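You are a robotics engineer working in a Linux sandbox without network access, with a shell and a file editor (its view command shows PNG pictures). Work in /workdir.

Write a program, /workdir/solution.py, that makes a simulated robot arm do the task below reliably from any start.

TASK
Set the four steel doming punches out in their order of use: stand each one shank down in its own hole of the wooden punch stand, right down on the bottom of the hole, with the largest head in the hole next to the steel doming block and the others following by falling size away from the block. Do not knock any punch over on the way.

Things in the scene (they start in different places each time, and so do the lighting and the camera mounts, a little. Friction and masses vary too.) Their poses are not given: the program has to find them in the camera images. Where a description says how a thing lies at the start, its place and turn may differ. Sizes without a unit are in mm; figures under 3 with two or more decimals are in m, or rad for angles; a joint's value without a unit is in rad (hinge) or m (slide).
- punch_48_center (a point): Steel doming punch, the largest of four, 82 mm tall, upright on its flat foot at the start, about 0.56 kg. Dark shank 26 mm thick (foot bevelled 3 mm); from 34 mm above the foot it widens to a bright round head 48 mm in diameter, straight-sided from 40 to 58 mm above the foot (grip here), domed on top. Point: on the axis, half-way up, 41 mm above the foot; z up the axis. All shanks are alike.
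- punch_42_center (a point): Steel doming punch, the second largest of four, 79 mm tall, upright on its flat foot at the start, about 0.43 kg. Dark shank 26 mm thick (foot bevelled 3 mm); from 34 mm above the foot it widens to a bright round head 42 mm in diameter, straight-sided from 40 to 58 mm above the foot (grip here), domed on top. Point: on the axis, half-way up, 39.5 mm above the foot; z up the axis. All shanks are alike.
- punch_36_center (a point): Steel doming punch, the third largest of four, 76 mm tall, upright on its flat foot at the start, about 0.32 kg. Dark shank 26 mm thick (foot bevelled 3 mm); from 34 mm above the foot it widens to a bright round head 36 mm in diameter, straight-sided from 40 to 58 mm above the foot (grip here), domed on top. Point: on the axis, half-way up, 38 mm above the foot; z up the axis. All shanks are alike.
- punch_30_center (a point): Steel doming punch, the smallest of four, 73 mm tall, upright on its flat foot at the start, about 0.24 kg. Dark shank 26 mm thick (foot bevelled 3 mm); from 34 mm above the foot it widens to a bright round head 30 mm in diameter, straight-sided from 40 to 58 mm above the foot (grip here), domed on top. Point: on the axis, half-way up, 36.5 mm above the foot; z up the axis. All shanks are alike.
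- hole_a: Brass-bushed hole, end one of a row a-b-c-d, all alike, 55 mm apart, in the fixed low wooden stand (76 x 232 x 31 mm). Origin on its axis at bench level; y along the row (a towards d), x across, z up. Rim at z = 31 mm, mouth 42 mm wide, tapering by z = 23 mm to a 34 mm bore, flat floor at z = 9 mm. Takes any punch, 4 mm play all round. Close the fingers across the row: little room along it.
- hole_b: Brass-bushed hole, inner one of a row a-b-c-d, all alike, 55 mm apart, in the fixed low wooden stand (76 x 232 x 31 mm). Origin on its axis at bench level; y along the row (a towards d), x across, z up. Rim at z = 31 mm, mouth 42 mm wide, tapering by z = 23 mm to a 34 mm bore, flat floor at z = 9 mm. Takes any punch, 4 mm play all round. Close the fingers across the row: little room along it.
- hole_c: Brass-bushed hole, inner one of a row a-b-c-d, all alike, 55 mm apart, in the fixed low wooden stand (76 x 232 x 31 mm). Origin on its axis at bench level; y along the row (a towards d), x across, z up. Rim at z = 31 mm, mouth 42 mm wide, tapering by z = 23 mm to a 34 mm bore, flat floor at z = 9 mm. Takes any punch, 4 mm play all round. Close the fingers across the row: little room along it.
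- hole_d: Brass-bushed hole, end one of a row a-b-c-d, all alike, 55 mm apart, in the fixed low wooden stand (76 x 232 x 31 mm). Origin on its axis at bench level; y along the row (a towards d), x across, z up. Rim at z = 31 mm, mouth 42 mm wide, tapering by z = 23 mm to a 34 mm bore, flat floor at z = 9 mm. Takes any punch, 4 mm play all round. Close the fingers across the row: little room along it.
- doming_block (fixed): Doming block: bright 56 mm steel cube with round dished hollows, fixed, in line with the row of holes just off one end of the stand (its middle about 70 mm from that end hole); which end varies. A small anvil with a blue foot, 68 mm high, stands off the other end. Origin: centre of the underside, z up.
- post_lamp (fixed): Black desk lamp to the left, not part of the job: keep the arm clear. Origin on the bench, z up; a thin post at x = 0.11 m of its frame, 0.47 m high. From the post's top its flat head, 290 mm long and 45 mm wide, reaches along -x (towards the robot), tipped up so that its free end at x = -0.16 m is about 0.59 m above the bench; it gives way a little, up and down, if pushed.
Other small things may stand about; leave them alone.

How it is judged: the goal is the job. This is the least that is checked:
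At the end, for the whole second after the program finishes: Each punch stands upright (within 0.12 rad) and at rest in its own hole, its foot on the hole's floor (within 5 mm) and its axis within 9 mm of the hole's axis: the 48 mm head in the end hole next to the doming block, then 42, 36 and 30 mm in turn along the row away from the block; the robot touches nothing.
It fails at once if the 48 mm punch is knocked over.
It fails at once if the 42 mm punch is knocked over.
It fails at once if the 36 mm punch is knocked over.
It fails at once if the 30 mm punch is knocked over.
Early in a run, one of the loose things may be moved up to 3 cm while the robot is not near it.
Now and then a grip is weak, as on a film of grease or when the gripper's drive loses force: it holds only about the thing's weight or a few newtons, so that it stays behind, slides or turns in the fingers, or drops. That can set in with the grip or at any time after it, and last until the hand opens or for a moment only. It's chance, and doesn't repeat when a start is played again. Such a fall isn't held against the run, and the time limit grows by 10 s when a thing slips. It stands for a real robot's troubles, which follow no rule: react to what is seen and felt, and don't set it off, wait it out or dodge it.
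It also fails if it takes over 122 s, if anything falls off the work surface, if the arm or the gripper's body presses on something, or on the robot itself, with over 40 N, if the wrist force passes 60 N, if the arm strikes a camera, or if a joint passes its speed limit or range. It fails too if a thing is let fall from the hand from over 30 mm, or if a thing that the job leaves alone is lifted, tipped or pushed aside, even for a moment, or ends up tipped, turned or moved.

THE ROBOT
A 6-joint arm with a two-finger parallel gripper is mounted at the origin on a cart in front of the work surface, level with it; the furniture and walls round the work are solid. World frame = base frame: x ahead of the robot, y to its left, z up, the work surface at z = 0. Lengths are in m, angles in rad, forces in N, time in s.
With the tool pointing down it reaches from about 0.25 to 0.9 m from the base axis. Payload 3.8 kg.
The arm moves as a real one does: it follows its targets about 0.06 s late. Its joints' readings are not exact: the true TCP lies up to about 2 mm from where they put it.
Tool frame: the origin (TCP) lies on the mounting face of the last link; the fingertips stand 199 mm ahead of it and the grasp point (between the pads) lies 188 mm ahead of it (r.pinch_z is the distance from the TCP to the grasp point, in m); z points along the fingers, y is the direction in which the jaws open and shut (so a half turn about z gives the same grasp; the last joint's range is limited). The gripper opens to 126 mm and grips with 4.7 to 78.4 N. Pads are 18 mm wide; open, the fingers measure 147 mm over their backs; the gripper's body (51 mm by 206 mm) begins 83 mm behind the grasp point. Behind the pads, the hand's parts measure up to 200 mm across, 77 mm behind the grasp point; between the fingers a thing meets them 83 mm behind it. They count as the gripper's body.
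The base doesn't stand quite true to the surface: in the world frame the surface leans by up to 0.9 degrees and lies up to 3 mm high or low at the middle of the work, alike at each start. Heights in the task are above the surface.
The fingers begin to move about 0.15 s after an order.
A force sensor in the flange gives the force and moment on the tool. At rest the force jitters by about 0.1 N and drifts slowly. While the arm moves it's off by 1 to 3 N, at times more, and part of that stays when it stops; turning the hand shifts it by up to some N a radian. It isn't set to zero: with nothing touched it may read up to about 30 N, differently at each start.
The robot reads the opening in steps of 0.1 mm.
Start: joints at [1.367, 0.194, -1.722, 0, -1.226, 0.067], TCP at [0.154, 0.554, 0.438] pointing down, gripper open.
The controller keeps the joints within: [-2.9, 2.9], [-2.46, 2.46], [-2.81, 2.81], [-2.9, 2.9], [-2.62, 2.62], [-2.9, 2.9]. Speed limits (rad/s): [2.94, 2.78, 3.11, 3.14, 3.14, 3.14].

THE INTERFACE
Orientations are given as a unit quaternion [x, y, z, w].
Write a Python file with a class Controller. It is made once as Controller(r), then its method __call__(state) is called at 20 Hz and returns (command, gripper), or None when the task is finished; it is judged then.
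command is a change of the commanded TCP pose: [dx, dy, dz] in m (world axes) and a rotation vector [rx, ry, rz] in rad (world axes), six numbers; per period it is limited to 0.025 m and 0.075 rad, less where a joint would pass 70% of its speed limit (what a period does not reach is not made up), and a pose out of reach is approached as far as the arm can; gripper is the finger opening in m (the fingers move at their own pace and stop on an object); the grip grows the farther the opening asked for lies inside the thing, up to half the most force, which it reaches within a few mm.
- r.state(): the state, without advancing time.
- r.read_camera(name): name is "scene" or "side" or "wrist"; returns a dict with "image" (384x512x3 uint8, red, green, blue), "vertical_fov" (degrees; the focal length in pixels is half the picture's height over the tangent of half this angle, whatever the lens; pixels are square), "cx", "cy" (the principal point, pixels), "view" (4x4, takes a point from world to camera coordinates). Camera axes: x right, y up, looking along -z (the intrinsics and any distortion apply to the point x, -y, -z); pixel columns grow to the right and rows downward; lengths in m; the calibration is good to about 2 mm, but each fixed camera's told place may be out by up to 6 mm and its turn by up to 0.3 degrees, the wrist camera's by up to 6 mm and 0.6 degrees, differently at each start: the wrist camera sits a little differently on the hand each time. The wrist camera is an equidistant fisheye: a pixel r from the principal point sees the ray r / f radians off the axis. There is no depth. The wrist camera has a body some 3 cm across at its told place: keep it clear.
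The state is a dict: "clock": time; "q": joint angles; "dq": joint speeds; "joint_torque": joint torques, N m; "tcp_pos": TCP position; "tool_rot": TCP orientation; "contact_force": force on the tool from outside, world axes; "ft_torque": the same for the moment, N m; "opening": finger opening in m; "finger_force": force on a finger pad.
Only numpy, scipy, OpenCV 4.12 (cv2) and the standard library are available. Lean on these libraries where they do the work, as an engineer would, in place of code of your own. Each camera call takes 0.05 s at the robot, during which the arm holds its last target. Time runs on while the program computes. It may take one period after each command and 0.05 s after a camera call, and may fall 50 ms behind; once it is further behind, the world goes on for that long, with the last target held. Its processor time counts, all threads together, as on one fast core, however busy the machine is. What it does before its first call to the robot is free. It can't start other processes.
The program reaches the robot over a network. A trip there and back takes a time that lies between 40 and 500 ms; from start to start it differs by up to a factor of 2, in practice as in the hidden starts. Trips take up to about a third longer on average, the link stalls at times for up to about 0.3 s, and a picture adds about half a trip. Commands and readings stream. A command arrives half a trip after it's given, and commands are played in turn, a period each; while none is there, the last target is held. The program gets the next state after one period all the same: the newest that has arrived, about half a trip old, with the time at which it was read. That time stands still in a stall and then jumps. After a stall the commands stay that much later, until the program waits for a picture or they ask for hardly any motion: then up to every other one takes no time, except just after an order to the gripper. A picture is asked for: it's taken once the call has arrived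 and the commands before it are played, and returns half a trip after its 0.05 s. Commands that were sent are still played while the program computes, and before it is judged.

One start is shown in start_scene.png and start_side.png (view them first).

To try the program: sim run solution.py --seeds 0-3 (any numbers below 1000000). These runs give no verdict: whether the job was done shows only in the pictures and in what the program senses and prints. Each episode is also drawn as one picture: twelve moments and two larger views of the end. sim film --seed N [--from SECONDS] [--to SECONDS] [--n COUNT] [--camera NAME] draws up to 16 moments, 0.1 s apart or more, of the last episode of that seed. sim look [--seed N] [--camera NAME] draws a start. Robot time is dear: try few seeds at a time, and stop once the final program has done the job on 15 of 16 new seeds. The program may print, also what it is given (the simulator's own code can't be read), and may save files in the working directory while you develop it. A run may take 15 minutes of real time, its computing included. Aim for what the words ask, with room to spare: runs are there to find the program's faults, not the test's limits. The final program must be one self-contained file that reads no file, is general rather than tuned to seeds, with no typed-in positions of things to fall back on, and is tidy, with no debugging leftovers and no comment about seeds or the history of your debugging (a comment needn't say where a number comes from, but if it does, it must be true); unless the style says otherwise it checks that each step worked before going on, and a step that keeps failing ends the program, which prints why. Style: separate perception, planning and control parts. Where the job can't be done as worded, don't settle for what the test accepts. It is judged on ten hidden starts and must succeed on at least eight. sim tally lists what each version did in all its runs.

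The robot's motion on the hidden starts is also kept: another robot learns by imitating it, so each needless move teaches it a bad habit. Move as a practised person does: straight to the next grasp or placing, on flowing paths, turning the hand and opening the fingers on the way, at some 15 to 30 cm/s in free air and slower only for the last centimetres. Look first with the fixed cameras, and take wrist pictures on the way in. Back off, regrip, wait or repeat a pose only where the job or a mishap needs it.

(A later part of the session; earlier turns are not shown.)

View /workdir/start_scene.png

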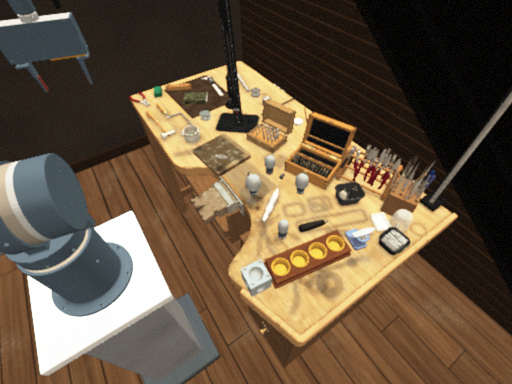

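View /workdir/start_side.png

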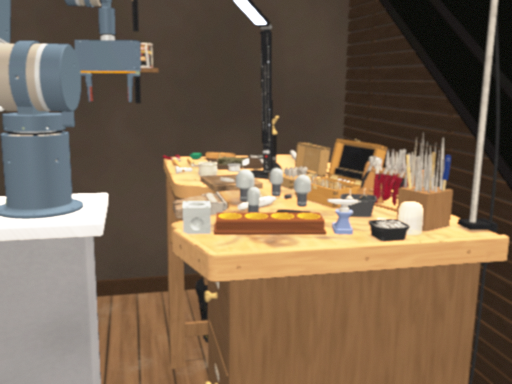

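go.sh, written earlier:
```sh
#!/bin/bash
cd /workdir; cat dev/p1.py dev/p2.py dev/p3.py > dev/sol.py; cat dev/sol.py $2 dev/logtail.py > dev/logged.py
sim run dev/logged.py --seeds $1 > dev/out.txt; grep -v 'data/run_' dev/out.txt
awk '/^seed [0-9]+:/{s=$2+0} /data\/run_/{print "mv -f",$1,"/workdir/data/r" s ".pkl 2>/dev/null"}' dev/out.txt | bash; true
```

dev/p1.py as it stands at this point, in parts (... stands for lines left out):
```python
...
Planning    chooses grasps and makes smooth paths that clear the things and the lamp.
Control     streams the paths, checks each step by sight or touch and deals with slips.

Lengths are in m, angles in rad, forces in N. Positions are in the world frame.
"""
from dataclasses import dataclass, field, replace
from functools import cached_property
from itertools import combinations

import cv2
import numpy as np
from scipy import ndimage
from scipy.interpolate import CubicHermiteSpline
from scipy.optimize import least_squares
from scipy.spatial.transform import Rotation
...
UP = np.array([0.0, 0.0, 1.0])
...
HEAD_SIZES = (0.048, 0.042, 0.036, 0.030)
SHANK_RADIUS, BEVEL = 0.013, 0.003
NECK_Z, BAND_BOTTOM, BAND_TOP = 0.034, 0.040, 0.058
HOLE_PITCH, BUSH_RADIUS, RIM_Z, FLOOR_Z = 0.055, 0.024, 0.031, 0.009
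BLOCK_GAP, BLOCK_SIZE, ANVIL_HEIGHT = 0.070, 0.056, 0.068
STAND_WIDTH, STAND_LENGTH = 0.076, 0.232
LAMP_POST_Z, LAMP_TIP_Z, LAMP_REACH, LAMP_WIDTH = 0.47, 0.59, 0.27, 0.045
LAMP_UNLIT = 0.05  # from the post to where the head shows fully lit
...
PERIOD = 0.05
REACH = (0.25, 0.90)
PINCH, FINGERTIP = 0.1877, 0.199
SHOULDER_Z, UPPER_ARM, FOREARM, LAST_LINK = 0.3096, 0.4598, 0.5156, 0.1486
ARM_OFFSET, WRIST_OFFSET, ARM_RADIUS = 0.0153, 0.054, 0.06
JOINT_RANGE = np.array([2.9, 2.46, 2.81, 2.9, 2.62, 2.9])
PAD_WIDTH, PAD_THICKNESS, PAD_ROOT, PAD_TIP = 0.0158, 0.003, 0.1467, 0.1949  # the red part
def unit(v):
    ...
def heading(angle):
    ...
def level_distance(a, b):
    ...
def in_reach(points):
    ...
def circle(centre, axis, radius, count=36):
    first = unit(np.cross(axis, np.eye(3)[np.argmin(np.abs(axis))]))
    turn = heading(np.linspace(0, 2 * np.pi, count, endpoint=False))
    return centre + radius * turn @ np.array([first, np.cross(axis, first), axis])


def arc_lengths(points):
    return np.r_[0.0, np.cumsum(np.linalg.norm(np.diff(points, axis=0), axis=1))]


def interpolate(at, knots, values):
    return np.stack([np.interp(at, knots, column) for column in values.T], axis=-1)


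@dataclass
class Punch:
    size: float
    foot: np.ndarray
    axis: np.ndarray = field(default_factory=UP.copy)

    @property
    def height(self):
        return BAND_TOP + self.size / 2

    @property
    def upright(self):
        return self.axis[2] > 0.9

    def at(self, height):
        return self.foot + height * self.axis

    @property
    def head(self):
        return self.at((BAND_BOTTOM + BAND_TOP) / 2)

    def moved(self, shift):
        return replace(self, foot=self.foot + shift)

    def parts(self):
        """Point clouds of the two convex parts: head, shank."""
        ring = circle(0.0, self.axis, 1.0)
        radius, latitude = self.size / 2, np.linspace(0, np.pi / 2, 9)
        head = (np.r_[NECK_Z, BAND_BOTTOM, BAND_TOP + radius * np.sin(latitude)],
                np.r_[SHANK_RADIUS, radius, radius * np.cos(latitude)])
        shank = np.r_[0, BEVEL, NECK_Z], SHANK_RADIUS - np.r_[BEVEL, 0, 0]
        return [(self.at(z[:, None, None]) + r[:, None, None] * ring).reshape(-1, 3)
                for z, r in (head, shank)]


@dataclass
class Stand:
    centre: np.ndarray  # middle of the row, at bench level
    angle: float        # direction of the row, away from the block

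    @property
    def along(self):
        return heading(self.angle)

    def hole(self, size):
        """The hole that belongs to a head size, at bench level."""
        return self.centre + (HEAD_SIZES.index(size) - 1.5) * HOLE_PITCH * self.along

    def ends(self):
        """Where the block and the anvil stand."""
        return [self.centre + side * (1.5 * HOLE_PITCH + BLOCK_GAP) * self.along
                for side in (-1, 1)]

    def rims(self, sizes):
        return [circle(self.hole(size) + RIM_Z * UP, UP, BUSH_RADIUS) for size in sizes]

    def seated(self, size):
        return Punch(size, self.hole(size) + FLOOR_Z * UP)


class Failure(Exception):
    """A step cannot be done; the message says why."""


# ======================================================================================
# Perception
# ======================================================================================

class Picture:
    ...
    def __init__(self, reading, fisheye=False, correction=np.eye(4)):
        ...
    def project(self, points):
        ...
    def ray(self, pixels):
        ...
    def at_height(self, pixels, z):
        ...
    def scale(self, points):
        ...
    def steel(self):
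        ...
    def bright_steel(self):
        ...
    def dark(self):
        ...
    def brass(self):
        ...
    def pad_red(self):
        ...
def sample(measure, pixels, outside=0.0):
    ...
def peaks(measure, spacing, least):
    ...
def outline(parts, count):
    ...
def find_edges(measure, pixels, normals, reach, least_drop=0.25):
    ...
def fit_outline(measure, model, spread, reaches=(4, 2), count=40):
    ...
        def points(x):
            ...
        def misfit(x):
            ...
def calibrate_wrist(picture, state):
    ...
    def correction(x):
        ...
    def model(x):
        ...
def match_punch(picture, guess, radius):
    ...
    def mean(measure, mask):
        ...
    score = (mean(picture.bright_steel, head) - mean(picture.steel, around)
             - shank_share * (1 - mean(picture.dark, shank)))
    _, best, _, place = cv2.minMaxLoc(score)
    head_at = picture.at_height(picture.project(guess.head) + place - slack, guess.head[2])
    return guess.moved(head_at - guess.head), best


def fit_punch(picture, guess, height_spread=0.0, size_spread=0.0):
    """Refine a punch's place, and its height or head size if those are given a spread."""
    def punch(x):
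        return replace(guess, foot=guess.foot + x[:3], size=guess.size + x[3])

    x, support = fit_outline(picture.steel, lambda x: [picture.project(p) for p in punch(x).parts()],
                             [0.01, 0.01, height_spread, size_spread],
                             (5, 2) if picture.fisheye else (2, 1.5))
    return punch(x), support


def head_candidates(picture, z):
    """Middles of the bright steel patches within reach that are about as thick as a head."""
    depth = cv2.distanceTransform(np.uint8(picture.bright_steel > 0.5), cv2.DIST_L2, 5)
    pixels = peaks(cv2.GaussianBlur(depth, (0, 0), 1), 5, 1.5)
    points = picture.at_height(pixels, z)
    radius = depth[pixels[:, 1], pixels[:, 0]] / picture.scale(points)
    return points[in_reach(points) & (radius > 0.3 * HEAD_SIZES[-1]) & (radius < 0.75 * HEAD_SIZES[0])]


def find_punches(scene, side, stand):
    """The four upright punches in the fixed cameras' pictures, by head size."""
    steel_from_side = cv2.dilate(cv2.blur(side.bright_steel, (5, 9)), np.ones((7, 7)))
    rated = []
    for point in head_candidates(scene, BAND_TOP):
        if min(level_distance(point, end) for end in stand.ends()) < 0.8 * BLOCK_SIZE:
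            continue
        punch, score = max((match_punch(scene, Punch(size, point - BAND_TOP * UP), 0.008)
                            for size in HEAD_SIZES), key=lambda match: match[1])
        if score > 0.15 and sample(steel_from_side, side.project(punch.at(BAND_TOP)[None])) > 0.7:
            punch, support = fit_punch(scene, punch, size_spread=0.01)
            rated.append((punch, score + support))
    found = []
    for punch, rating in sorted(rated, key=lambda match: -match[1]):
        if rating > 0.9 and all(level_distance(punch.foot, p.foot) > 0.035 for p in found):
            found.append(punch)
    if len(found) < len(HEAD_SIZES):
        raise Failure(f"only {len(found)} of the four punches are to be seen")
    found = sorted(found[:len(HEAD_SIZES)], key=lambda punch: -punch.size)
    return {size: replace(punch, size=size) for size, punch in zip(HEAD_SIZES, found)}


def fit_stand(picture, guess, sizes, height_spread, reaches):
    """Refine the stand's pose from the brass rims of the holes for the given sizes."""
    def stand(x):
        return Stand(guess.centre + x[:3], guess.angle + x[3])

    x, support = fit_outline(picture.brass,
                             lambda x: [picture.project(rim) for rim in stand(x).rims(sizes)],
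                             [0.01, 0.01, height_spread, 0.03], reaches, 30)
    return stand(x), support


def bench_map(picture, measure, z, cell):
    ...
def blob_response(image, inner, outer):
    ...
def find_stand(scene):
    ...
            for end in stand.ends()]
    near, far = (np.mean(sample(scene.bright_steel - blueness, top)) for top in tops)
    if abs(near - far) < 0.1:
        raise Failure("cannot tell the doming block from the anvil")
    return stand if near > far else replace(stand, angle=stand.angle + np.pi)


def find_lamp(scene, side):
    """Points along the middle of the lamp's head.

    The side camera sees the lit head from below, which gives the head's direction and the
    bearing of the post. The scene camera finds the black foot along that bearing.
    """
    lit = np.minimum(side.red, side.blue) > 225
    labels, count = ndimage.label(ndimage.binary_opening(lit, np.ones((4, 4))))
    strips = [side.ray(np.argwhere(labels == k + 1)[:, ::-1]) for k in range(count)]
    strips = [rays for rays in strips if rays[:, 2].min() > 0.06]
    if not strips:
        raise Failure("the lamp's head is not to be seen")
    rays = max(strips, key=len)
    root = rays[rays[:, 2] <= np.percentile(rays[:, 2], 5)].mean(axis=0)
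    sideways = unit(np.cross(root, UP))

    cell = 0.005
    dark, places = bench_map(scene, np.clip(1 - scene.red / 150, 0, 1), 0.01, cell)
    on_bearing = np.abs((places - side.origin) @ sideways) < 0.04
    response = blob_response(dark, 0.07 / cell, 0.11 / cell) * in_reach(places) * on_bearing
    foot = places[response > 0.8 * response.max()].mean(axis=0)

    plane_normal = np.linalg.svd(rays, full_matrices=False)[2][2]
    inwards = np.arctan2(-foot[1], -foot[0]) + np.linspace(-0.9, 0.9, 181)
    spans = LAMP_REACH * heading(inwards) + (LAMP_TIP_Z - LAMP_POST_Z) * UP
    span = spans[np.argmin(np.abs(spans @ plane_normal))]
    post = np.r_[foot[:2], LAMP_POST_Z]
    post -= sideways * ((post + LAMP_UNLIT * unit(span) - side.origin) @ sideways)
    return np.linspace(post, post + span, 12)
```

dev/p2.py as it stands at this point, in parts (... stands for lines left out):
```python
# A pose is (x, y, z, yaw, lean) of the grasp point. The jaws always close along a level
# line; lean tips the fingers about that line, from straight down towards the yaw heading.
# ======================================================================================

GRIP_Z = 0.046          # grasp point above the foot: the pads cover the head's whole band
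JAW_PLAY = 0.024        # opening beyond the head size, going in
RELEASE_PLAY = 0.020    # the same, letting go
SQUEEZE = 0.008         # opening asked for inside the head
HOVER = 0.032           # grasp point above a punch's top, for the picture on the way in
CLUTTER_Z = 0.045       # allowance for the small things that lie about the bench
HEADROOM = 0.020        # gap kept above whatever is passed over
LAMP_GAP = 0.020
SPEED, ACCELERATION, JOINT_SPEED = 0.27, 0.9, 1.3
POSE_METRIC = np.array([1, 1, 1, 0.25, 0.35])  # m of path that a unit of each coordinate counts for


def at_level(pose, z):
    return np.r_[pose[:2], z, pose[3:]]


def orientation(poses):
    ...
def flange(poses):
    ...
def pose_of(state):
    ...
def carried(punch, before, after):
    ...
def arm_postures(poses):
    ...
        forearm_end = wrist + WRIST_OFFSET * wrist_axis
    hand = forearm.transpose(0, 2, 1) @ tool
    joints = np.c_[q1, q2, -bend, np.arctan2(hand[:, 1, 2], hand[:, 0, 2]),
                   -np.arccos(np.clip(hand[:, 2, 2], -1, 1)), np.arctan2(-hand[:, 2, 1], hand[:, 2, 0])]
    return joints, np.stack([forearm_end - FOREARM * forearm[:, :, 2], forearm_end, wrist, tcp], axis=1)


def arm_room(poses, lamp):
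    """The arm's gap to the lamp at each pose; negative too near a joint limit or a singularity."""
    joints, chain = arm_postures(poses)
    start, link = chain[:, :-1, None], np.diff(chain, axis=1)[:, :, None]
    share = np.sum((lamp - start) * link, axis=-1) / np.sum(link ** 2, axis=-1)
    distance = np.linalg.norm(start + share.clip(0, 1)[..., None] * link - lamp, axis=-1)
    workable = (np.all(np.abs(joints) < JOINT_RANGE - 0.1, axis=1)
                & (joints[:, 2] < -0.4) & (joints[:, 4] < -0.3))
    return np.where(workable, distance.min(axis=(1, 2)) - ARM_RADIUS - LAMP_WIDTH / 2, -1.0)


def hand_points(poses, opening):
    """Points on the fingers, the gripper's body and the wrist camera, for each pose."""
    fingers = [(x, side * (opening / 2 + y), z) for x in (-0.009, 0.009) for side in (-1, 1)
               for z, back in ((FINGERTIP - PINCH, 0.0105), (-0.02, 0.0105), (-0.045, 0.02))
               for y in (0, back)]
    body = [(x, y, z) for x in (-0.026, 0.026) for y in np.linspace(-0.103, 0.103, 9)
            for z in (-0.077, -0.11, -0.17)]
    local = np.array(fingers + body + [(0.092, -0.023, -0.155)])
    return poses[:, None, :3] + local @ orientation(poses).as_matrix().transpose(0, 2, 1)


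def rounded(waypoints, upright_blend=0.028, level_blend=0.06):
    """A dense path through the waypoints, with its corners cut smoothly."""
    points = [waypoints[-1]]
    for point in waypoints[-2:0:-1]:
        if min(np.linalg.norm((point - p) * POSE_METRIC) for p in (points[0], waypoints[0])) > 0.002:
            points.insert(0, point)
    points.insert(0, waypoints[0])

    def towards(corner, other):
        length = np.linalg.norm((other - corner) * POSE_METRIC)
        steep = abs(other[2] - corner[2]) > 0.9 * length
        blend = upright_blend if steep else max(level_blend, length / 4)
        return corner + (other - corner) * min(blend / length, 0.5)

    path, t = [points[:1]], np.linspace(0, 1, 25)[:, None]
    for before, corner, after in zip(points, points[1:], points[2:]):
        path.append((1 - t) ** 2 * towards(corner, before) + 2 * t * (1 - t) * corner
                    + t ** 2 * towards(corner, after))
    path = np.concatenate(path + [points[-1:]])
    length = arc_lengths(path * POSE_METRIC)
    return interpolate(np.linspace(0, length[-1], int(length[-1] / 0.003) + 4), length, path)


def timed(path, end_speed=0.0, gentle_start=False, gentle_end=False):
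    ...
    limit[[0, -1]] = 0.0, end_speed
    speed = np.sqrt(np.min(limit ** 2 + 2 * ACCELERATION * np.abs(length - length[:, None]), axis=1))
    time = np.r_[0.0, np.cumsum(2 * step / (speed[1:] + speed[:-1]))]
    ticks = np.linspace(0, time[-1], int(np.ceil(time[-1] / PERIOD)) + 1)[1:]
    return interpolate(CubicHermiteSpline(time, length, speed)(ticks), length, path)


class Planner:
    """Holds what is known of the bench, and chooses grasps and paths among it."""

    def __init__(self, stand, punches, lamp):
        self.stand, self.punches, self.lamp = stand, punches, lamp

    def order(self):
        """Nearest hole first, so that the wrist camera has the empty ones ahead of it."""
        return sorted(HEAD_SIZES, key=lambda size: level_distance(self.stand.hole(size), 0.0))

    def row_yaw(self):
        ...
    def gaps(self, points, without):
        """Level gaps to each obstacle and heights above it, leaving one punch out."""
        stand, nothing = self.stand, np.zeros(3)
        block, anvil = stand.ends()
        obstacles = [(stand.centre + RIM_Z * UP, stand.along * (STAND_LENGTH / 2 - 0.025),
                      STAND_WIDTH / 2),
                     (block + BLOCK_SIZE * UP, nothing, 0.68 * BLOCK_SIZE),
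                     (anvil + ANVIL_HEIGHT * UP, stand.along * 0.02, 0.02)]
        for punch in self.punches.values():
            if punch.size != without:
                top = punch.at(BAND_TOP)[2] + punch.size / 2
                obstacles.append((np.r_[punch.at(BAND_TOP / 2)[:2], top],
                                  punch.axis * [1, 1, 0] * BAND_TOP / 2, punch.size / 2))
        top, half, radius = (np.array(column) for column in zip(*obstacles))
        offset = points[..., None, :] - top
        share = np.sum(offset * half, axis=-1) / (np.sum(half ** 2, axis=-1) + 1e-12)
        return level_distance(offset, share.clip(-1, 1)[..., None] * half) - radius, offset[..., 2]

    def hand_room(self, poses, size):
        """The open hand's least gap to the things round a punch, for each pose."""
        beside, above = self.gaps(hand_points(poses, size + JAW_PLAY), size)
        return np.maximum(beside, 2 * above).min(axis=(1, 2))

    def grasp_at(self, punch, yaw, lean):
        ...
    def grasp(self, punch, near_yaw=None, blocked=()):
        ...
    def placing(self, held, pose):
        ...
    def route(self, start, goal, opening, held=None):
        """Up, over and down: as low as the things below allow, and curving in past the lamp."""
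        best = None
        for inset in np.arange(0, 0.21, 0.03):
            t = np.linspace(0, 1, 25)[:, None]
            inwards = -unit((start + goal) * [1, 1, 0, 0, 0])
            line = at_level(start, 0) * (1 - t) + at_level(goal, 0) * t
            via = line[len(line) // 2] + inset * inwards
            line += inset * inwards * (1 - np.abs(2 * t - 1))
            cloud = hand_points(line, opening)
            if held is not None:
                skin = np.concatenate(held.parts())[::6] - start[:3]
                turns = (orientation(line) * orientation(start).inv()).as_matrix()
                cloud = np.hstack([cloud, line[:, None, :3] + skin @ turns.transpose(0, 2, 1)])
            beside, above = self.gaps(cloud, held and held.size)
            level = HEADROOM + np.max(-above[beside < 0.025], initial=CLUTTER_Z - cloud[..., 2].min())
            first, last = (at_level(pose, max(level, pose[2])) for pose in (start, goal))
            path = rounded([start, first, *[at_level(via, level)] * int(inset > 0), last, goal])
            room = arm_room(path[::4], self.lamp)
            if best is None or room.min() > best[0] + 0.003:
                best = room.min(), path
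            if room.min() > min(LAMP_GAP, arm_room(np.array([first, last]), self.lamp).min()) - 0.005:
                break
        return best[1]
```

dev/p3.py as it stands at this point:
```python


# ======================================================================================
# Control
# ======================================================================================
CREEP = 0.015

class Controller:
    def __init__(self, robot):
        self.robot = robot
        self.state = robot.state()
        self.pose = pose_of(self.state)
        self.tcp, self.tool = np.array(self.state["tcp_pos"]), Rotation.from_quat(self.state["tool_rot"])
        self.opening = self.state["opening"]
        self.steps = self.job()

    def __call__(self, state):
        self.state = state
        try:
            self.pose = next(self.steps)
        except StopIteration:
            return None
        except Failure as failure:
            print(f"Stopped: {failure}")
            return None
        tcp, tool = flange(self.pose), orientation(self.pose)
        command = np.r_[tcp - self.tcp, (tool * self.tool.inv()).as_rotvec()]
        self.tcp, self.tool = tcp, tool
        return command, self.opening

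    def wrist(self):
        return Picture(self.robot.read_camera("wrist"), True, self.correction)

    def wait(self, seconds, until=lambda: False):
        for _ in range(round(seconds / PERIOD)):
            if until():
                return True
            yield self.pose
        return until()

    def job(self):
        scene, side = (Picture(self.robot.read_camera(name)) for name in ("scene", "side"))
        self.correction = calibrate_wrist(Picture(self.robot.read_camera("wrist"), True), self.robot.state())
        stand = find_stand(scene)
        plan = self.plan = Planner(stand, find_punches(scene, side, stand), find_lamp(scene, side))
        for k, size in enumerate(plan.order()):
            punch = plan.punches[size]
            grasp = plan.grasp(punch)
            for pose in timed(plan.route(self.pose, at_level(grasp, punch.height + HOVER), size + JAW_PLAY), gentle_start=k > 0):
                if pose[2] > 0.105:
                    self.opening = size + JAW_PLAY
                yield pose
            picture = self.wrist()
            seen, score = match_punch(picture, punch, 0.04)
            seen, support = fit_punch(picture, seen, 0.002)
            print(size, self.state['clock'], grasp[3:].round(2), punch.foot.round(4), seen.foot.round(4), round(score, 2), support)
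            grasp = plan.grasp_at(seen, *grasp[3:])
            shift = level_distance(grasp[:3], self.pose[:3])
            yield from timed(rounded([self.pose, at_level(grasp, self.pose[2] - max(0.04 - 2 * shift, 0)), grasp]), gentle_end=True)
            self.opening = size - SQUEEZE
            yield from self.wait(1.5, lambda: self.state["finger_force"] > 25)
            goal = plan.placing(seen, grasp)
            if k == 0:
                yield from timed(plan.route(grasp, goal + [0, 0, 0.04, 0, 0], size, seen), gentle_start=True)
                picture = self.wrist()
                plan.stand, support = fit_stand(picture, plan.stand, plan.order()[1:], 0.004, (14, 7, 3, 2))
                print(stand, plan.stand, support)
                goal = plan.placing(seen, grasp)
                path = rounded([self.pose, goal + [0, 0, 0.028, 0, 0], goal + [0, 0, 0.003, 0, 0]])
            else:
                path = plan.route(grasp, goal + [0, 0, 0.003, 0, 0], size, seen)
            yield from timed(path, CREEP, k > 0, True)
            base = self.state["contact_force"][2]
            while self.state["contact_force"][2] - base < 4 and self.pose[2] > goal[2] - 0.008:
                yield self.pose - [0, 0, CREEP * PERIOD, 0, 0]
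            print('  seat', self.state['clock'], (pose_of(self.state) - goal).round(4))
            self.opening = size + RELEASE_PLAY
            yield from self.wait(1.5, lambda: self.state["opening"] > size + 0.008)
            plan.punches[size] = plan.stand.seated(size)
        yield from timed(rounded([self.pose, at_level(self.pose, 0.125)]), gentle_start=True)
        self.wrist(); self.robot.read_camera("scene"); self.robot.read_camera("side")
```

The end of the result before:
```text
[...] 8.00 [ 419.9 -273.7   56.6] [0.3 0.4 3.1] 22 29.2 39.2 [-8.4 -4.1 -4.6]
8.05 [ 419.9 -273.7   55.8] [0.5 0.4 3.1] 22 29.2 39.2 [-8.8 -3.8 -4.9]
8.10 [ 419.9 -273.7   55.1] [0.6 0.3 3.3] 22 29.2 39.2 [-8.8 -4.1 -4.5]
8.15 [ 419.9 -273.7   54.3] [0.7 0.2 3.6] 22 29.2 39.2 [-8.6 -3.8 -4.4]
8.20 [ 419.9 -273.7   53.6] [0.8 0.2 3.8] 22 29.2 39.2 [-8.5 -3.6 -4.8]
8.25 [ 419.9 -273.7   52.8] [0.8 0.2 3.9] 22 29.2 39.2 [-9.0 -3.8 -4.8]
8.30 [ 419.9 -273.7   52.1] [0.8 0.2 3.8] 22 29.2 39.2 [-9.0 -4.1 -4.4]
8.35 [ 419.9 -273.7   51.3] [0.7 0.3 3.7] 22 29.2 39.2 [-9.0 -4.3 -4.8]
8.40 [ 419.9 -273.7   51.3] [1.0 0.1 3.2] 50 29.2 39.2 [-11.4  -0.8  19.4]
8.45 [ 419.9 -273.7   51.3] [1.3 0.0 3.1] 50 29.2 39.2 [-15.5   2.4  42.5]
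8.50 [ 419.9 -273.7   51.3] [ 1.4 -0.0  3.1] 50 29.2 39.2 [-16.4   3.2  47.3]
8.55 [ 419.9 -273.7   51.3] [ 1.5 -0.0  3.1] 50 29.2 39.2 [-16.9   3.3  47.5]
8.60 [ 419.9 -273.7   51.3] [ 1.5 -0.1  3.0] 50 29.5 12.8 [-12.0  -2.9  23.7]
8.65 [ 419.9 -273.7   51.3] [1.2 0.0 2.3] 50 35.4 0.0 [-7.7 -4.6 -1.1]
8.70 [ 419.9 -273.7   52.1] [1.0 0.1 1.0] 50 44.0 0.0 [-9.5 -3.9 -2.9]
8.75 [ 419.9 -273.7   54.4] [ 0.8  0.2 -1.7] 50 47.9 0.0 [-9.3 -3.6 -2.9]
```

```bash
cd /workdir; python3 - <<'E'
s=open('dev/p1.py').read()
s=s.replace("return self.axis[2] > 0.9\n","return self.axis[2] > 0.99\n")
s=s.replace('''    def moved(self, shift):''','''    @property
    def top(self):
        return self.at(BAND_TOP)[2] + self.size / 2

    @classmethod
    def lying(cls, size, spot, angle):
        """On its side, with its head resting on the spot and pointing along the angle."""
        punch = cls(size, spot, heading(angle))
        return punch.moved(spot + size / 2 * UP - punch.head)

    def moved(self, shift):''')
s=s.replace('''        return Punch(size, self.hole(size) + FLOOR_Z * UP)
''','''        return Punch(size, self.hole(size) + FLOOR_Z * UP)

    def holds(self, punch):
        """Whether a punch stands on the floor of its own hole."""
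        miss = punch.foot - self.seated(punch.size).foot
        return punch.upright and level_distance(miss, 0.0) < 0.006 and abs(miss[2]) < 0.005

    def covers(self, point):
        offset = point - self.centre
        return (abs(offset @ self.along) < STAND_LENGTH / 2
                and abs(offset @ np.cross(UP, self.along)) < STAND_WIDTH / 2)
''')
s=s.replace('''    """A step cannot be done; the message says why."""
''','''    """The job cannot go on; the message says why."""


class Setback(Exception):
    """A step did not work and may be tried again; the message says why."""
''')
a=s.index('def fit_punch');b=s.index('def head_candidates')
s=s[:a]+'''def fit_punch(picture, guess, height_spread=0.0, size_spread=0.0, turn_spread=(0.0, 0.0, 0.0)):
    """Refine a punch's place, and its height, head size or turn if those are given a spread."""
    spread = np.r_[0.01, 0.01, height_spread, size_spread, turn_spread]
    free = np.eye(len(spread))[spread > 0]

    def punch(x):
        shift, growth, turn = np.split(x @ free, [3, 4])
        turned = Punch(guess.size + growth[0], guess.foot, Rotation.from_rotvec(turn).apply(guess.axis))
        return turned.moved(guess.head + shift - turned.head)

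    reaches = (2, 1.5) if not picture.fisheye else (6, 4, 2) if any(turn_spread) else (5, 2)
    x, support = fit_outline(picture.steel, lambda x: [picture.project(p) for p in punch(x).parts()],
                             free @ spread, reaches)
    return punch(x), support


def best_match(picture, guesses):
    return max((match_punch(picture, guess, 0.008) for guess in guesses), key=lambda match: match[1])


'''+s[b:]
s=s.replace('''        punch, score = max((match_punch(scene, Punch(size, point - BAND_TOP * UP), 0.008)
                            for size in HEAD_SIZES), key=lambda match: match[1])
''','''        punch, score = best_match(scene, [Punch(size, point - BAND_TOP * UP) for size in HEAD_SIZES])
''')
s=s.replace("np.eye(3)[np.argmin(np.abs(axis))]","[1.0, 0.0, 0.0] if abs(axis[2]) > 0.7 else UP")
a=s.index('def fit_stand')
s=s[:a]+'''def standing_near(wrist, place, radius):
    """The punches that stand on the same level as a place and near it, told apart by size."""
    found = {}
    for point in head_candidates(wrist, place[2] + BAND_TOP):
        if level_distance(point, place) > radius or any(level_distance(point, punch.foot) < 0.03
                                                        for punch in found.values()):
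            continue
        guess, score = best_match(wrist, [Punch(size, point - BAND_TOP * UP) for size in HEAD_SIZES])
        if score < 0.25:
            continue
        guess, _ = fit_punch(wrist, guess, size_spread=0.01)
        size = min(HEAD_SIZES, key=lambda size: abs(size - guess.size))
        punch, support = fit_punch(wrist, replace(guess, size=size), height_spread=0.002)
        if support > 0.55 and abs(size - guess.size) < 0.002:
            found.setdefault(size, punch)
    return found


def refit_fallen(wrist, guess):
    """Refine a punch that lies or leans. Returns it and the outline's support."""
    punch, support = fit_punch(wrist, guess, 0.005, turn_spread=(0.05, 0.05, 0.3))
    return punch, support * (-0.008 < np.concatenate(punch.parts())[:, 2].min() < RIM_Z + 0.008)


def find_stray(wrist, size, stand, others):
    """A punch that may stand, lie or lean in a hole, anywhere in view. None if not seen."""
    angles = np.linspace(0, 2 * np.pi, 16, endpoint=False)
    best, best_rating = None, 0.0
    for point in head_candidates(wrist, BAND_BOTTOM):
        pixel = wrist.project(point)
        if any(level_distance(wrist.at_height(pixel, other.head[2]), other.head) < 0.015
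               for other in others):
            continue

        def under(level, height):
            return wrist.at_height(pixel, level + height) - height * UP

        on_stand = stand.covers(under(FLOOR_Z, BAND_TOP))
        families = [[Punch(size, under(level, BAND_TOP))]
                    for level in ((0.0, FLOOR_Z, RIM_Z) if on_stand else (0.0,))]
        families += [[Punch.lying(size, under(level, size / 2) - 0.008 * heading(angle), angle)
                      for angle in angles] for level in ((0.0, RIM_Z) if on_stand else (0.0,))]
        if on_stand:
            floor = min((stand.seated(s).foot for s in HEAD_SIZES), key=lambda f: level_distance(f, point))
            families.append([Punch(size, floor, unit(wrist.at_height(pixel, floor[2] + BAND_TOP) - floor))])
        for family in families:
            guess, score = best_match(wrist, family)
            if score < 0.15:
                continue
            if guess.upright:
                punch, support = fit_punch(wrist, replace(guess, axis=UP), 0.002)
                support *= abs(punch.foot[2] - guess.foot[2]) < 0.007
            else:
                punch, support = refit_fallen(wrist, guess)
            rating = support + match_punch(wrist, punch, 0.0)[1] + 0.1 * guess.upright
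            if support > 0.5 and rating > max(best_rating, 0.9):
                best, best_rating = punch, rating
    return best


def seen_in_hole(scene, stand, size):
    """Whether the scene camera shows a punch of this size upright in its hole."""
    seated = stand.seated(size)
    punch, support = fit_punch(scene, seated)
    filled = sample(scene.bright_steel, scene.project(circle(punch.at(BAND_TOP), UP, size / 4))).mean()
    return filled > 0.5 and support > 0.3 and level_distance(punch.foot, seated.foot) < 0.008


'''+s[a:]
a=s.index('def find_lamp')
s=s[:a]+'''def find_bare_bench(scene, punches):
    """Spots of bare bench about the punches, and the clear radius round each."""
    cell = 0.005
    feet = np.array([punch.foot for punch in punches])
    green, places = bench_map(scene, cv2.medianBlur(scene.green, 3), 0.0, cell)
    steel, _ = bench_map(scene, cv2.medianBlur(scene.steel, 3), 0.0, cell)
    near = level_distance(places, feet.mean(axis=0)) < 0.22
    bare = (green > 0.62 * np.percentile(green[near], 70)) & (steel < 0.4)
    for punch in punches:  # what a punch hides is taken for bench
        hidden = scene.at_height(scene.project(np.concatenate(punch.parts())), 0.0)
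        hull = cv2.convexHull(np.int32(np.round((hidden - places[0, 0])[:, :2] / cell)))
        bare |= ndimage.binary_dilation(cv2.fillConvexPoly(np.zeros(bare.shape, np.uint8), hull, 1))
    room = ndimage.distance_transform_edt(bare) * cell
    usable = near & (room > 0.022)
    return places[usable], room[usable]


'''+s[a:]
open('dev/p1.py','w').write(s)

s=open('dev/p2.py').read()
s=s.replace("SQUEEZE = 0.008         # opening asked for inside the head\n","")
a=s.index('def arm_room');b=s.index('def hand_points')
s=s[:a]+'''def arm_room(paths, lamp):
    """The arm's least gap to the lamp along each path (poses run along the first axis).

    A path that comes too near a joint limit or a singularity gets -1.
    """
    joints, chain = arm_postures(paths.reshape(-1, 5))
    start, link = chain[:, :-1, None], np.diff(chain, axis=1)[:, :, None]
    share = np.sum((lamp - start) * link, axis=-1) / np.sum(link ** 2, axis=-1)
    distance = np.linalg.norm(start + share.clip(0, 1)[..., None] * link - lamp, axis=-1)
    gap = distance.min(axis=(1, 2)).reshape(paths.shape[:-1]) - ARM_RADIUS - LAMP_WIDTH / 2
    joints = np.unwrap(joints.reshape(*gap.shape, 6), axis=0)
    workable = (np.all(np.abs(joints) < JOINT_RANGE - 0.1, axis=-1)
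                & (joints[..., 2] < -0.4) & (joints[..., 4] < -0.3))
    return np.where(workable, gap, -1.0).min(axis=0)


'''+s[b:]
s=s.replace('''    """Points on the fingers, the gripper's body and the wrist camera, for each pose."""''','''    """Points on the fingers, and on the gripper's body and the wrist camera, for each pose."""''')
s=s.replace('''    local = np.array(fingers + body + [(0.092, -0.023, -0.155)])
    return poses[:, None, :3] + local @ orientation(poses).as_matrix().transpose(0, 2, 1)
''','''    turns = orientation(poses).as_matrix().transpose(0, 2, 1)
    return [poses[:, None, :3] + np.array(part) @ turns
            for part in (fingers, body + [(0.092, -0.023, -0.155)])]
''')
s=s.replace('''class Planner:''','''@dataclass
class Move:
    """One handling of a punch."""
    grasp: np.ndarray  # pose
    width: float       # of the punch between the pads
    place: np.ndarray  # pose
    into_hole: bool    # otherwise the punch is only laid where it can be grasped better


class Planner:''')
s=s.replace('''    def __init__(self, stand, punches, lamp):
        self.stand, self.punches, self.lamp = stand, punches, lamp
''','''    def __init__(self, stand, punches, lamp, bare_bench):
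        self.stand, self.punches, self.lamp = stand, punches, lamp
        self.spots, self.spot_room = bare_bench

    def note(self, punch):
        """Record a punch seen from close by; from afar it may have been taken for another size."""
        former = self.punches[punch.size]
        there = min(self.punches.values(), key=lambda other: level_distance(other.foot, punch.foot))
        if there is not former and level_distance(there.foot, punch.foot) < 0.04:
            self.punches[there.size] = replace(former, size=there.size)
        self.punches[punch.size] = punch
''')
s=s.replace('''                top = punch.at(BAND_TOP)[2] + punch.size / 2
''','').replace("[:2], top],","[:2], punch.top],")
a=s.index('    def hand_room');b=s.index('    def route')
s=s[:a]+'''    def hand_room(self, poses, opening, size):
        """The hand's least gap to all but one punch, for each pose."""
        fingers, body = hand_points(poses, opening)
        beside, above = self.gaps(np.hstack([fingers, body]), size)
        return np.minimum(np.maximum(beside, 2 * above).min(axis=(1, 2)),
                          2 * (body[..., 2].min(axis=1) - CLUTTER_Z))

    def hazard(self, size, width, grasps, places, start=None):
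        """0 for a move with room to spare; above about 1 the hand or the arm may touch."""
        rise = np.r_[0, 0, 0.07, 0, 0]
        legs = [[grasps], np.linspace(grasps + rise, places + rise, 6), [places]]
        if start is not None:
            legs.insert(0, np.linspace(start, grasps + rise, 7)[1:])
        hand = np.minimum(self.hand_room(grasps, width + JAW_PLAY, size),
                          self.hand_room(places, width + RELEASE_PLAY, size))
        return (np.maximum(1.2 - hand / 0.01, 0)
                + np.maximum(1 - arm_room(np.concatenate(legs), self.lamp) / LAMP_GAP, 0))

    def placing(self, punch, grasps):
        """The poses that stand a punch, held by each of the grasps, on the floor of its hole."""
        axis = orientation(grasps).inv().apply(punch.axis)
        places = np.zeros_like(grasps)
        places[..., 3], places[..., 4] = self.row_yaw(), np.arctan2(axis[..., 0], -axis[..., 2])
        turn = orientation(places) * orientation(grasps).inv()
        places[..., :3] = self.stand.seated(punch.size).foot - turn.apply(punch.foot - grasps[..., :3])
        return places

    def move(self, punch, start, keep_turn=False, blocked_yaws=()):
        """The next move for a punch. With keep_turn, the hand's present turn is preferred."""
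        if punch.upright:
            return self.upright_move(punch, start[3:] if keep_turn else (self.row_yaw(), 0), blocked_yaws)
        move = self.raising_move(punch, start, keep_turn) or self.relaying_move(punch, start)
        if move is None:
            raise Failure("it lies where the hand cannot get at it")
        return move

    def upright_move(self, punch, preferred, blocked_yaws):
        """The grasp that needs least turning and leaning and leaves enough room."""
        grasps = np.array([np.r_[punch.at(GRIP_Z), self.row_yaw() + turn, lean]
                           for turn in np.linspace(-1.6, 1.6, 17) for lean in (0, 0.2, 0.35, 0.5)])
        places = self.placing(punch, grasps)
        cost = (np.abs(grasps[:, 3:] - preferred) @ [0.3, 1.0]
                + self.hazard(punch.size, punch.size, grasps, places))
        for yaw in blocked_yaws:
            cost += np.abs(np.sin(grasps[:, 3] - yaw)) < 0.5
        best = np.argmin(cost)
        return Move(grasps[best], punch.size, places[best], True)

    @staticmethod
    def fallen_grasps(punch, height, turn, leans):
        """Grasps at a height along a fallen punch, either way round, leaning from the head's side."""
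        point = punch.at(height)
        point[2] = max(point[2], 0.019)  # keeps the fingertips off the bench
        bearing = np.arctan2(point[1], point[0])
        yaw = np.arctan2(-punch.axis[1], -punch.axis[0]) + turn
        return np.array([np.r_[point, np.unwrap([bearing, yaw + flip])[1], np.cos(flip) * lean]
                         for flip in (0, np.pi) for lean in leans])

    def raising_move(self, punch, start, keep_turn=False, tolerance=0.8):
        """Grasp a fallen punch aslant, so that leaning the other way stands it in its hole."""
        grasps = self.fallen_grasps(punch, (BAND_BOTTOM + BAND_TOP) / 2, 0, np.linspace(0, 1.1, 12))
        places = self.placing(punch, grasps)
        hazard = self.hazard(punch.size, punch.size, grasps, places, start)
        best = np.argmin(hazard + 0.3 * (grasps[:, 4] ** 2 + places[:, 4] ** 2)
                         + np.abs(grasps[:, 3:] - start[3:]) @ [0.05, 0.3 * keep_turn])
        return Move(grasps[best], punch.size, places[best], True) if hazard[best] < tolerance else None

    def relaying_move(self, punch, start):
        """Take a fallen punch from above and lay it on bare bench, turned so that it can be raised."""
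        beside, _ = self.gaps(self.spots, punch.size)
        room = np.minimum(self.spot_room, beside.min(axis=1))
        tilt = np.arcsin(punch.axis[2])
        holds = [(self.fallen_grasps(punch, GRIP_Z, 0, [-tilt]), punch.size)]
        if abs(tilt) < 0.15:  # end to end, for a punch that has rolled up against something
            holds.append((self.fallen_grasps(punch, punch.height / 2, np.pi / 2, [0]), punch.height))
        angle = np.arctan2(punch.axis[1], punch.axis[0])
        for _ in range(5):
            spot = self.spots[np.argmax(room)]
            room = room * (level_distance(self.spots, spot) > 0.03)
            for turn, (grasps, width) in product(sorted(np.arange(-3, 3.1, 0.5), key=abs), holds):
                laid = Punch.lying(punch.size, spot + 0.01 * heading(angle + turn), angle + turn)
                places = grasps * [0, 0, 0, 1, 0] + np.r_[0, 0, 0, turn, 0]
                places[:, :3] = laid.head - carried(punch, grasps[0], places[0]).head
                hazard = self.hazard(punch.size, width, grasps, places, start)
                best = np.argmin(hazard + 0.05 * np.abs(grasps[:, 3] - start[3]))
                if hazard[best] < 1.1 and self.raising_move(laid, at_level(places[best], 0.12),
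                                                            tolerance=0.4):
                    return Move(grasps[best], width, places[best], False)
        return None

    def refuge(self, held, pose, origin):
        """The nearest pose that sets a slipping punch down: where it came from, or on bare bench."""
        underside = np.r_[held.head[:2], np.concatenate(held.parts())[:, 2].min()]
        spots = np.vstack([origin.foot, self.spots]) if origin.upright else self.spots
        distance = level_distance(spots, underside)
        distance[0] -= 0.01 * origin.upright
        spots = spots[np.argsort(distance)[:120]]
        poses = pose + np.c_[spots - underside, np.zeros((len(spots), 2))]
        beside, _ = self.gaps(spots, held.size)
        return poses[np.argmax((beside.min(axis=1) > held.size / 2 + 0.005)
                               & (self.hand_room(poses, held.size + RELEASE_PLAY, held.size) > 0.004))]

    def viewpoints(self, pose):
        """Poses from which to look for a lost punch: right here, then over the whole work."""
        yield at_level(pose, max(pose[2], VIEW_Z))
        middle = (self.stand.centre + self.spots.mean(axis=0)) / 2
        for shift in (-0.1, 0.06):
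            yield np.r_[middle + shift * unit(middle) + (VIEW_Z + 0.05) * UP, self.row_yaw(), 0]

'''+s[b:]
s=s.replace("cloud = hand_points(line, opening)","cloud = np.hstack(hand_points(line, opening))")
s=s.replace("room.min() > best","room > best").replace("best = room.min(), path","best = room, path").replace("if room.min() > min(LAMP_GAP, arm_room(np.array([first, last]), self.lamp).min())","if room > min(LAMP_GAP, arm_room(np.array([[first, last]]), self.lamp).min())")
s=s.replace("CLUTTER_Z = ","VIEW_Z = 0.125          # grasp point's height when the hand is clear of everything\nCLUTTER_Z = ",1)
open('dev/p2.py','w').write(s)
E
sed -i 's/import combinations/import combinations, product/' dev/p1.py
cat > dev/p3.py <<'E'


# ======================================================================================
# Control
#
# The steps are generators that yield the pose to command in each period.
# ======================================================================================

SQUEEZE = 0.003      # opening asked for inside the punch: a firm grip that still yields to a jam
LOOK_HEIGHT = 0.045  # foot above the hole's floor, for the picture before going in
CREEP_FROM = 0.002   # height above the expected contact at which feeling for it begins
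CREEP_SPEED = 0.015
CREEP_LEAD = 0.0015  # the target may be this far ahead of the arm, which bounds the contact force
TOUCH_FORCE, BUMP_FORCE = 3.0, 9.0
ATTEMPTS = 6


class Controller:
    def __init__(self, robot):
        self.robot = robot
        self.state = robot.state()
        self.pose, self.velocity = pose_of(self.state), np.zeros(5)
        self.tcp = np.array(self.state["tcp_pos"])
        self.tool = Rotation.from_quat(self.state["tool_rot"])
        self.opening = self.state["opening"]
        self.offset = np.zeros(5)   # measured less commanded pose, at rest
        self.plan = self.wrist_correction = self.stand_in_scene = None
        self.grip = None            # a held punch and the commanded pose at which it was there
        self.grip_force = 0.0
        self.lost, self.seated = set(), set()
        self.blocked_yaws = []
        self.steps = self.job()

    def __call__(self, state):
        self.state = state
        try:
            pose = next(self.steps)
        except StopIteration:
            return None
        except Failure as failure:
            print(f"Stopped: {failure}")
            return None
        self.pose, self.velocity = pose, pose - self.pose
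        tcp, tool = flange(pose), orientation(pose)
        command = np.r_[tcp - self.tcp, (tool * self.tool.inv()).as_rotvec()]
        self.tcp, self.tool = tcp, tool
        return command, self.opening

    # ---- The job ----

    def job(self):
        self.survey()
        for size in self.plan.order():
            yield from self.put_away(size)
        yield from self.withdraw()
        scene = Picture(self.robot.read_camera("scene"))
        for size in self.plan.order():
            if not seen_in_hole(scene, self.stand_in_scene, size):
                self.lost.add(size)
                self.seated.discard(size)
                yield from self.put_away(size)
                yield from self.withdraw()
        print("Done: all four punches stand in their holes.")

    def survey(self):
        for _ in range(ATTEMPTS):
            scene, side, wrist = (Picture(self.robot.read_camera(name), name == "wrist")
                                  for name in ("scene", "side", "wrist"))
            try:
                self.wrist_correction = calibrate_wrist(wrist, self.robot.state())
                self.stand_in_scene = find_stand(scene)
                punches = find_punches(scene, side, self.stand_in_scene)
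                self.plan = Planner(self.stand_in_scene, punches, find_lamp(scene, side),
                                    find_bare_bench(scene, punches.values()))
                return
            except Failure as failure:
                reason = failure
        raise reason

    def put_away(self, size):
        name = f"{size * 1000:.0f} mm punch"
        self.blocked_yaws = []
        for _ in range(ATTEMPTS):
            try:
                yield from self.handle(size)
            except Setback as setback:
                print(f"{self.state['clock']:.1f} s, {name}: {setback}")
            except Failure as failure:
                raise Failure(f"{name}: {failure}") from None
            if size in self.seated:
                return
        raise Failure(f"{name}: not in its hole after {ATTEMPTS} attempts")

    def handle(self, size):
        """One attempt: go to the punch, look, pick it up and place it."""
        plan = self.plan
        if size in self.lost:
            yield from self.search(size)
        else:
            yield from self.approach(size)
        if plan.stand.holds(plan.punches[size]):
            self.seated.add(size)
            return
        move = plan.move(plan.punches[size], self.pose, True, self.blocked_yaws)
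        yield from self.pick(plan.punches[size], move)
        if move.into_hole:
            yield from self.carry(move.place + np.r_[0, 0, LOOK_HEIGHT, 0, 0])
            yield from self.insert(size)
        else:
            yield from self.carry(move.place + np.r_[0, 0, 0.02, 0, 0])
            yield from self.set_down(move.place)

    # ---- Looking ----

    def wrist_picture(self):
        return Picture(self.robot.read_camera("wrist"), True, self.wrist_correction)

    def approach(self, size):
        """Go to just above a punch and find it again from there."""
        punch = self.plan.punches[size]
        move = self.plan.move(punch, self.pose, False, self.blocked_yaws)
        yield from self.travel(at_level(move.grasp, punch.top + HOVER), move.width + JAW_PLAY)
        if punch.upright:
            seen = standing_near(self.wrist_picture(), punch.foot, 0.11)
            for other in seen.values():
                if other.size == size or self.stands_on_bench(other):
                    self.plan.note(other)
            if size in seen:
                return
        if not (yield from self.watch(size)):
            self.lost.add(size)
            raise Setback("it is not where it was")

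    def stands_on_bench(self, seen):
        """Whether a sighting is of a punch that stands on the bench, so that its size reads true."""
        known = min(self.plan.punches.values(), key=lambda punch: level_distance(punch.head, seen.head))
        return (known.upright and level_distance(known.head, seen.head) < 0.045
                and not self.seated & {known.size, seen.size})

    def watch(self, size):
        """Find a punch however it lies, and see that it has come to rest."""
        others = [punch for punch in self.plan.punches.values() if punch.size != size]
        for _ in range(15):
            punch = find_stray(self.wrist_picture(), size, self.plan.stand, others)
            if punch is None:
                return False
            before, self.plan.punches[size] = self.plan.punches[size], punch
            if level_distance(before.head, punch.head) < 0.0015:
                return True
            yield from self.wait(0.15)
        return False

    def search(self, size):
        for viewpoint in self.plan.viewpoints(self.pose):
            yield from self.travel(viewpoint, MAX_OPENING)
            if (yield from self.watch(size)):
                self.lost.discard(size)
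                if not self.plan.stand.holds(self.plan.punches[size]):
                    yield from self.approach(size)
                return
        raise Failure("it is nowhere to be seen")

    def check_alignment(self, size):
        """Measure the holes, and how the punch sits in the fingers."""
        wrist, plan = self.wrist_picture(), self.plan
        ahead = plan.order()[plan.order().index(size) + 1:]
        if len(ahead) >= 2:
            stand, support = fit_stand(wrist, plan.stand, ahead, 0.004, (12, 6, 2))
            if support > 0.6:
                plan.stand = stand
        expected = self.held()
        slid = [expected.moved(-depth * UP) for depth in (0.0, 0.008, 0.016, 0.024)]
        punch, support = fit_punch(wrist, max(slid, key=lambda p: match_punch(wrist, p, 0.0)[1]), 0.005)
        if support > 0.4 and np.linalg.norm(punch.foot - expected.foot) > 0.004:
            self.grip = punch, self.pose

    # ---- Handling ----

    def held(self):
        return carried(*self.grip, self.pose)

    def grip_is_weak(self):
        return self.state["finger_force"] < 0.7 * self.grip_force

    def hand_is_empty(self):
        return self.state["finger_force"] < 0.5

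    def pick(self, punch, move):
        grasp = move.grasp - self.offset
        poses = timed(self.descent(grasp), gentle_end=True)
        if (yield from self.follow(poses[:-3], self.bump_guard())):
            self.blocked_yaws.append(grasp[3])
            yield from self.withdraw()
            raise Setback("the fingers met something on the way down")
        self.opening = move.width - SQUEEZE  # the fingers set off as the arm arrives
        yield from poses[-3:]
        yield from self.wait(1.0, lambda: not self.hand_is_empty())
        yield from self.wait(2 * PERIOD)
        if self.hand_is_empty() or abs(self.state["opening"] - move.width) > 0.003:
            yield from self.release()
            yield from self.withdraw()
            raise Setback("the fingers did not close on it properly")
        self.offset = (pose_of(self.state) - self.pose) * [1, 1, 1, 0, 0]
        centring = orientation(self.pose).apply([0.0, 1.0, 0.0])
        centring *= centring @ (self.pose[:3] + self.offset[:3] - move.grasp[:3])
        self.grip, self.grip_force = (punch.moved(centring), self.pose), self.state["finger_force"]

    def carry(self, goal):
        origin = self.held()
        path = self.plan.route(self.pose, goal, self.opening, origin)
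        if not (yield from self.follow(timed(path, LOOK_SPEED, gentle_start=True), self.grip_is_weak)):
            return
        if self.hand_is_empty():
            self.lose("it slipped out of the fingers")
        if level_distance(self.pose[:3], goal[:3]) < 0.03:  # nearly there: the goal is the best refuge
            yield from self.follow(timed(self.descent(goal), LOOK_SPEED), self.hand_is_empty)
            return
        yield from self.set_down(self.plan.refuge(self.held(), self.pose, origin))
        raise Setback("the grip went weak, so it was set down to be gripped afresh")

    def set_down(self, goal):
        yield from self.lower(goal)
        punch = self.held()
        self.plan.punches[punch.size] = punch.moved(-np.concatenate(punch.parts())[:, 2].min() * UP)
        yield from self.release()

    def insert(self, size):
        """Lower the punch until its foot is felt on the floor of the hole, and let go."""
        for _ in range(3):
            self.check_alignment(size)
            goal = self.plan.placing(self.held(), self.pose)
            touched = yield from self.lower(goal)
            if not touched:
                yield from self.release()
                self.lose("the floor of the hole was not felt")
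            if self.pose[2] - goal[2] < 0.005:
                yield from self.release()
                self.plan.punches[size] = self.plan.stand.seated(size)
                self.seated.add(size)
                return
            yield from timed(rounded([self.pose, goal + np.r_[0, 0, LOOK_HEIGHT, 0, 0]]))
        raise Failure("it does not go down to the floor of its hole")

    def lower(self, goal):
        """Bring the held punch down and feel for contact. Returns whether it was felt."""
        bumped = self.bump_guard()
        poses = timed(self.descent(goal + np.r_[0, 0, CREEP_FROM, 0, 0]), CREEP_SPEED, gentle_end=True)
        touched = yield from self.follow(poses, lambda: bumped() or self.hand_is_empty(), brake=False)
        least = self.state["contact_force"][2]
        while not touched and self.pose[2] > goal[2] - 0.008:
            z = max(self.pose[2] - CREEP_SPEED * PERIOD, self.height() - CREEP_LEAD)
            yield at_level(self.pose, min(z, self.pose[2]))
            force = self.state["contact_force"][2]
            least = min(least, force)
            touched = force - least > TOUCH_FORCE or bumped() or self.hand_is_empty()
        if touched:
            yield at_level(self.pose, self.height())
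        if self.hand_is_empty():
            self.lose("it slipped out of the fingers on the way down")
        return touched

    def release(self):
        clear = self.state["opening"] + 0.004
        self.opening = self.state["opening"] + RELEASE_PLAY
        self.grip = None
        if not (yield from self.wait(2.0, lambda: self.state["opening"] > clear)):
            raise Failure("the fingers do not open")

    def lose(self, reason):
        self.lost.add(self.grip[0].size)
        raise Setback(reason)

    # ---- Moving ----

    def height(self):
        """The measured height of the grasp point, as a command."""
        return pose_of(self.state)[2] - self.offset[2]

    def bump_guard(self):
        free = self.state["contact_force"][2]
        return lambda: self.state["contact_force"][2] - free > BUMP_FORCE

    def descent(self, goal):
        """A path down to the goal; the larger the sideways correction, the higher it is made."""
        shift = np.linalg.norm(at_level(goal - self.pose, 0) * POSE_METRIC)
        drop = np.clip(0.5 - shift / 0.04, 0, 0.4) * (self.pose[2] - goal[2])
        return rounded([self.pose, at_level(goal, self.pose[2] - drop), goal])

    def travel(self, goal, opening):
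        """Take the empty hand to a pose, setting the fingers once they are clear."""
        poses = timed(self.plan.route(self.pose, goal, max(opening, self.opening)), LOOK_SPEED,
                      gentle_start=self.pose[2] < VIEW_Z)
        clear = min(poses[:, 2].max() - 0.005, VIEW_Z)
        for pose in poses:
            if pose[2] > clear:
                self.opening = opening
            yield pose

    def withdraw(self):
        yield from timed(rounded([self.pose, at_level(self.pose, max(self.pose[2], VIEW_Z))]),
                         gentle_start=True)

    def follow(self, poses, interrupted, brake=True):
        """Play poses until interrupted() holds. Returns whether it did."""
        for pose in poses:
            if interrupted():
                if brake and self.velocity[2] > -0.002:
                    yield self.pose + 0.5 * self.velocity
                return True
            yield pose
        return False

    def wait(self, seconds, until=lambda: False):
        for _ in range(round(seconds / PERIOD)):
            if until():
                return True
            yield self.pose
        return until()
E
sed -i 's/^PINCH, FINGERTIP = .*/PINCH, FINGERTIP, MAX_OPENING = 0.1877, 0.199, 0.126/' dev/p1.py
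sed -i 's/^POSE_METRIC/LOOK_SPEED = 0.03       # speed at which the hand comes to a picture\nPOSE_METRIC/' dev/p2.py
sed -i '/^        self.grip = None$/d' dev/p3.py
cat > dev/trace.py <<'E'

_fp=fit_punch
_C0=Controller
class Controller(_C0):
    def check_alignment(s,size):
        global fit_punch
        e=s.held();c=s.plan.stand.hole(size)
        def f(*a,**k):
            r=_fp(*a,**k);print('  %.1f'%s.state['clock'],size,'turn',s.grip[1][3:].round(2),'F %.1f'%s.grip_force,'inhand',((r[0].foot-e.foot)*1e3).round(1),round(r[1],2),'hole',((s.plan.stand.hole(size)-c)*1e3).round(1),end=' ');return r
        fit_punch=f;super().check_alignment(size);fit_punch=_fp
    def lower(s,goal):
        t=yield from super().lower(goal);print('touch',t,round((s.pose[2]-goal[2])*1e3,1),'%.1f'%s.state['clock']);return t
    def watch(s,size):
        t=yield from super().watch(size);p=s.plan.punches[size];print('  watch %.1f'%s.state['clock'],t,p.head.round(4),p.axis.round(2));return t
    def pick(s,p,m):
        if not p.upright: print('  move',m.grasp.round(3),m.width,m.place.round(3),m.into_hole)
        yield from super().pick(p,m)
E
dev/go.sh 1-3 dev/trace.py
```

```text
seed 1: stopped at 8.17 s: the force at the wrist passed 60 N (8.17 s, 0.38 s of it while the program computed)
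  peaks (forces smoothed over 0.04 s; joint_speed as a share of its limit): {'wrist_N': 62.83, 'joint_speed': 0.2}
  printed:
      7.4 0.03 turn [0.21 0.2 ] F 39.2 inhand [ 0.2 -3.3  7.1] 0.76 hole [-2.5  0.6  0.1] 
seed 2: ran (35.19 s, 1.37 s of it while the program computed)
  peaks (forces smoothed over 0.04 s; joint_speed as a share of its limit): {'wrist_N': 58.94, 'joint_speed': 0.3}
  printed:
      7.4 0.03 turn [-0.18  0.  ] F 39.2 inhand [-2.7 -3.6  2.8] 0.7 hole [ 3.2 -4.  -0.6] touch True 1.8 8.7
      13.2 0.036 turn [-0.18  0.  ] F 39.2 inhand [-1.  -3.5  7.3] 0.87 hole [ 0.2 -0.1  0.7] touch True 4.8 14.0
      19.8 0.042 turn [-0.18  0.  ] F 39.2 inhand [ 0.2 -1.7  3.7] 0.82 hole [0. 0. 0.] touch True 4.4 20.9
    25.4 s, 48 mm punch: it slipped out of the fingers
      watch 26.2 True [0.5774 0.0953 0.0498] [0. 0. 1.]
      30.6 0.048 turn [-0.18  0.35] F 39.2 inhand [ 2.1 -1.4  8.5] 0.88 hole [0. 0. 0.] touch True 6.1 31.4
      31.9 0.048 turn [-0.18  0.35] F 39.2 inhand [ -4.    3.3 -12.8] 0.85 hole [0. 0. 0.] touch True 4.6 32.7
    Done: all four punches stand in their holes.
seed 3: stopped at 8.72 s: the force at the wrist passed 60 N (8.72 s, 0.75 s of it while the program computed)
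  peaks (forces smoothed over 0.04 s; joint_speed as a share of its limit): {'wrist_N': 60.6, 'joint_speed': 0.24}
  printed:
      7.8 0.03 turn [-0.07  0.2 ] F 39.2 inhand [ 0.5 -3.9  4.9] 0.79 hole [-0.6 -0.3 -0.1] 
seed 1 drawn, picture: /workdir/pics/film_46_1.png
seed 2 drawn, picture: /workdir/pics/film_46_2.png
seed 3 drawn, picture: /workdir/pics/film_46_3.png
3 run
```

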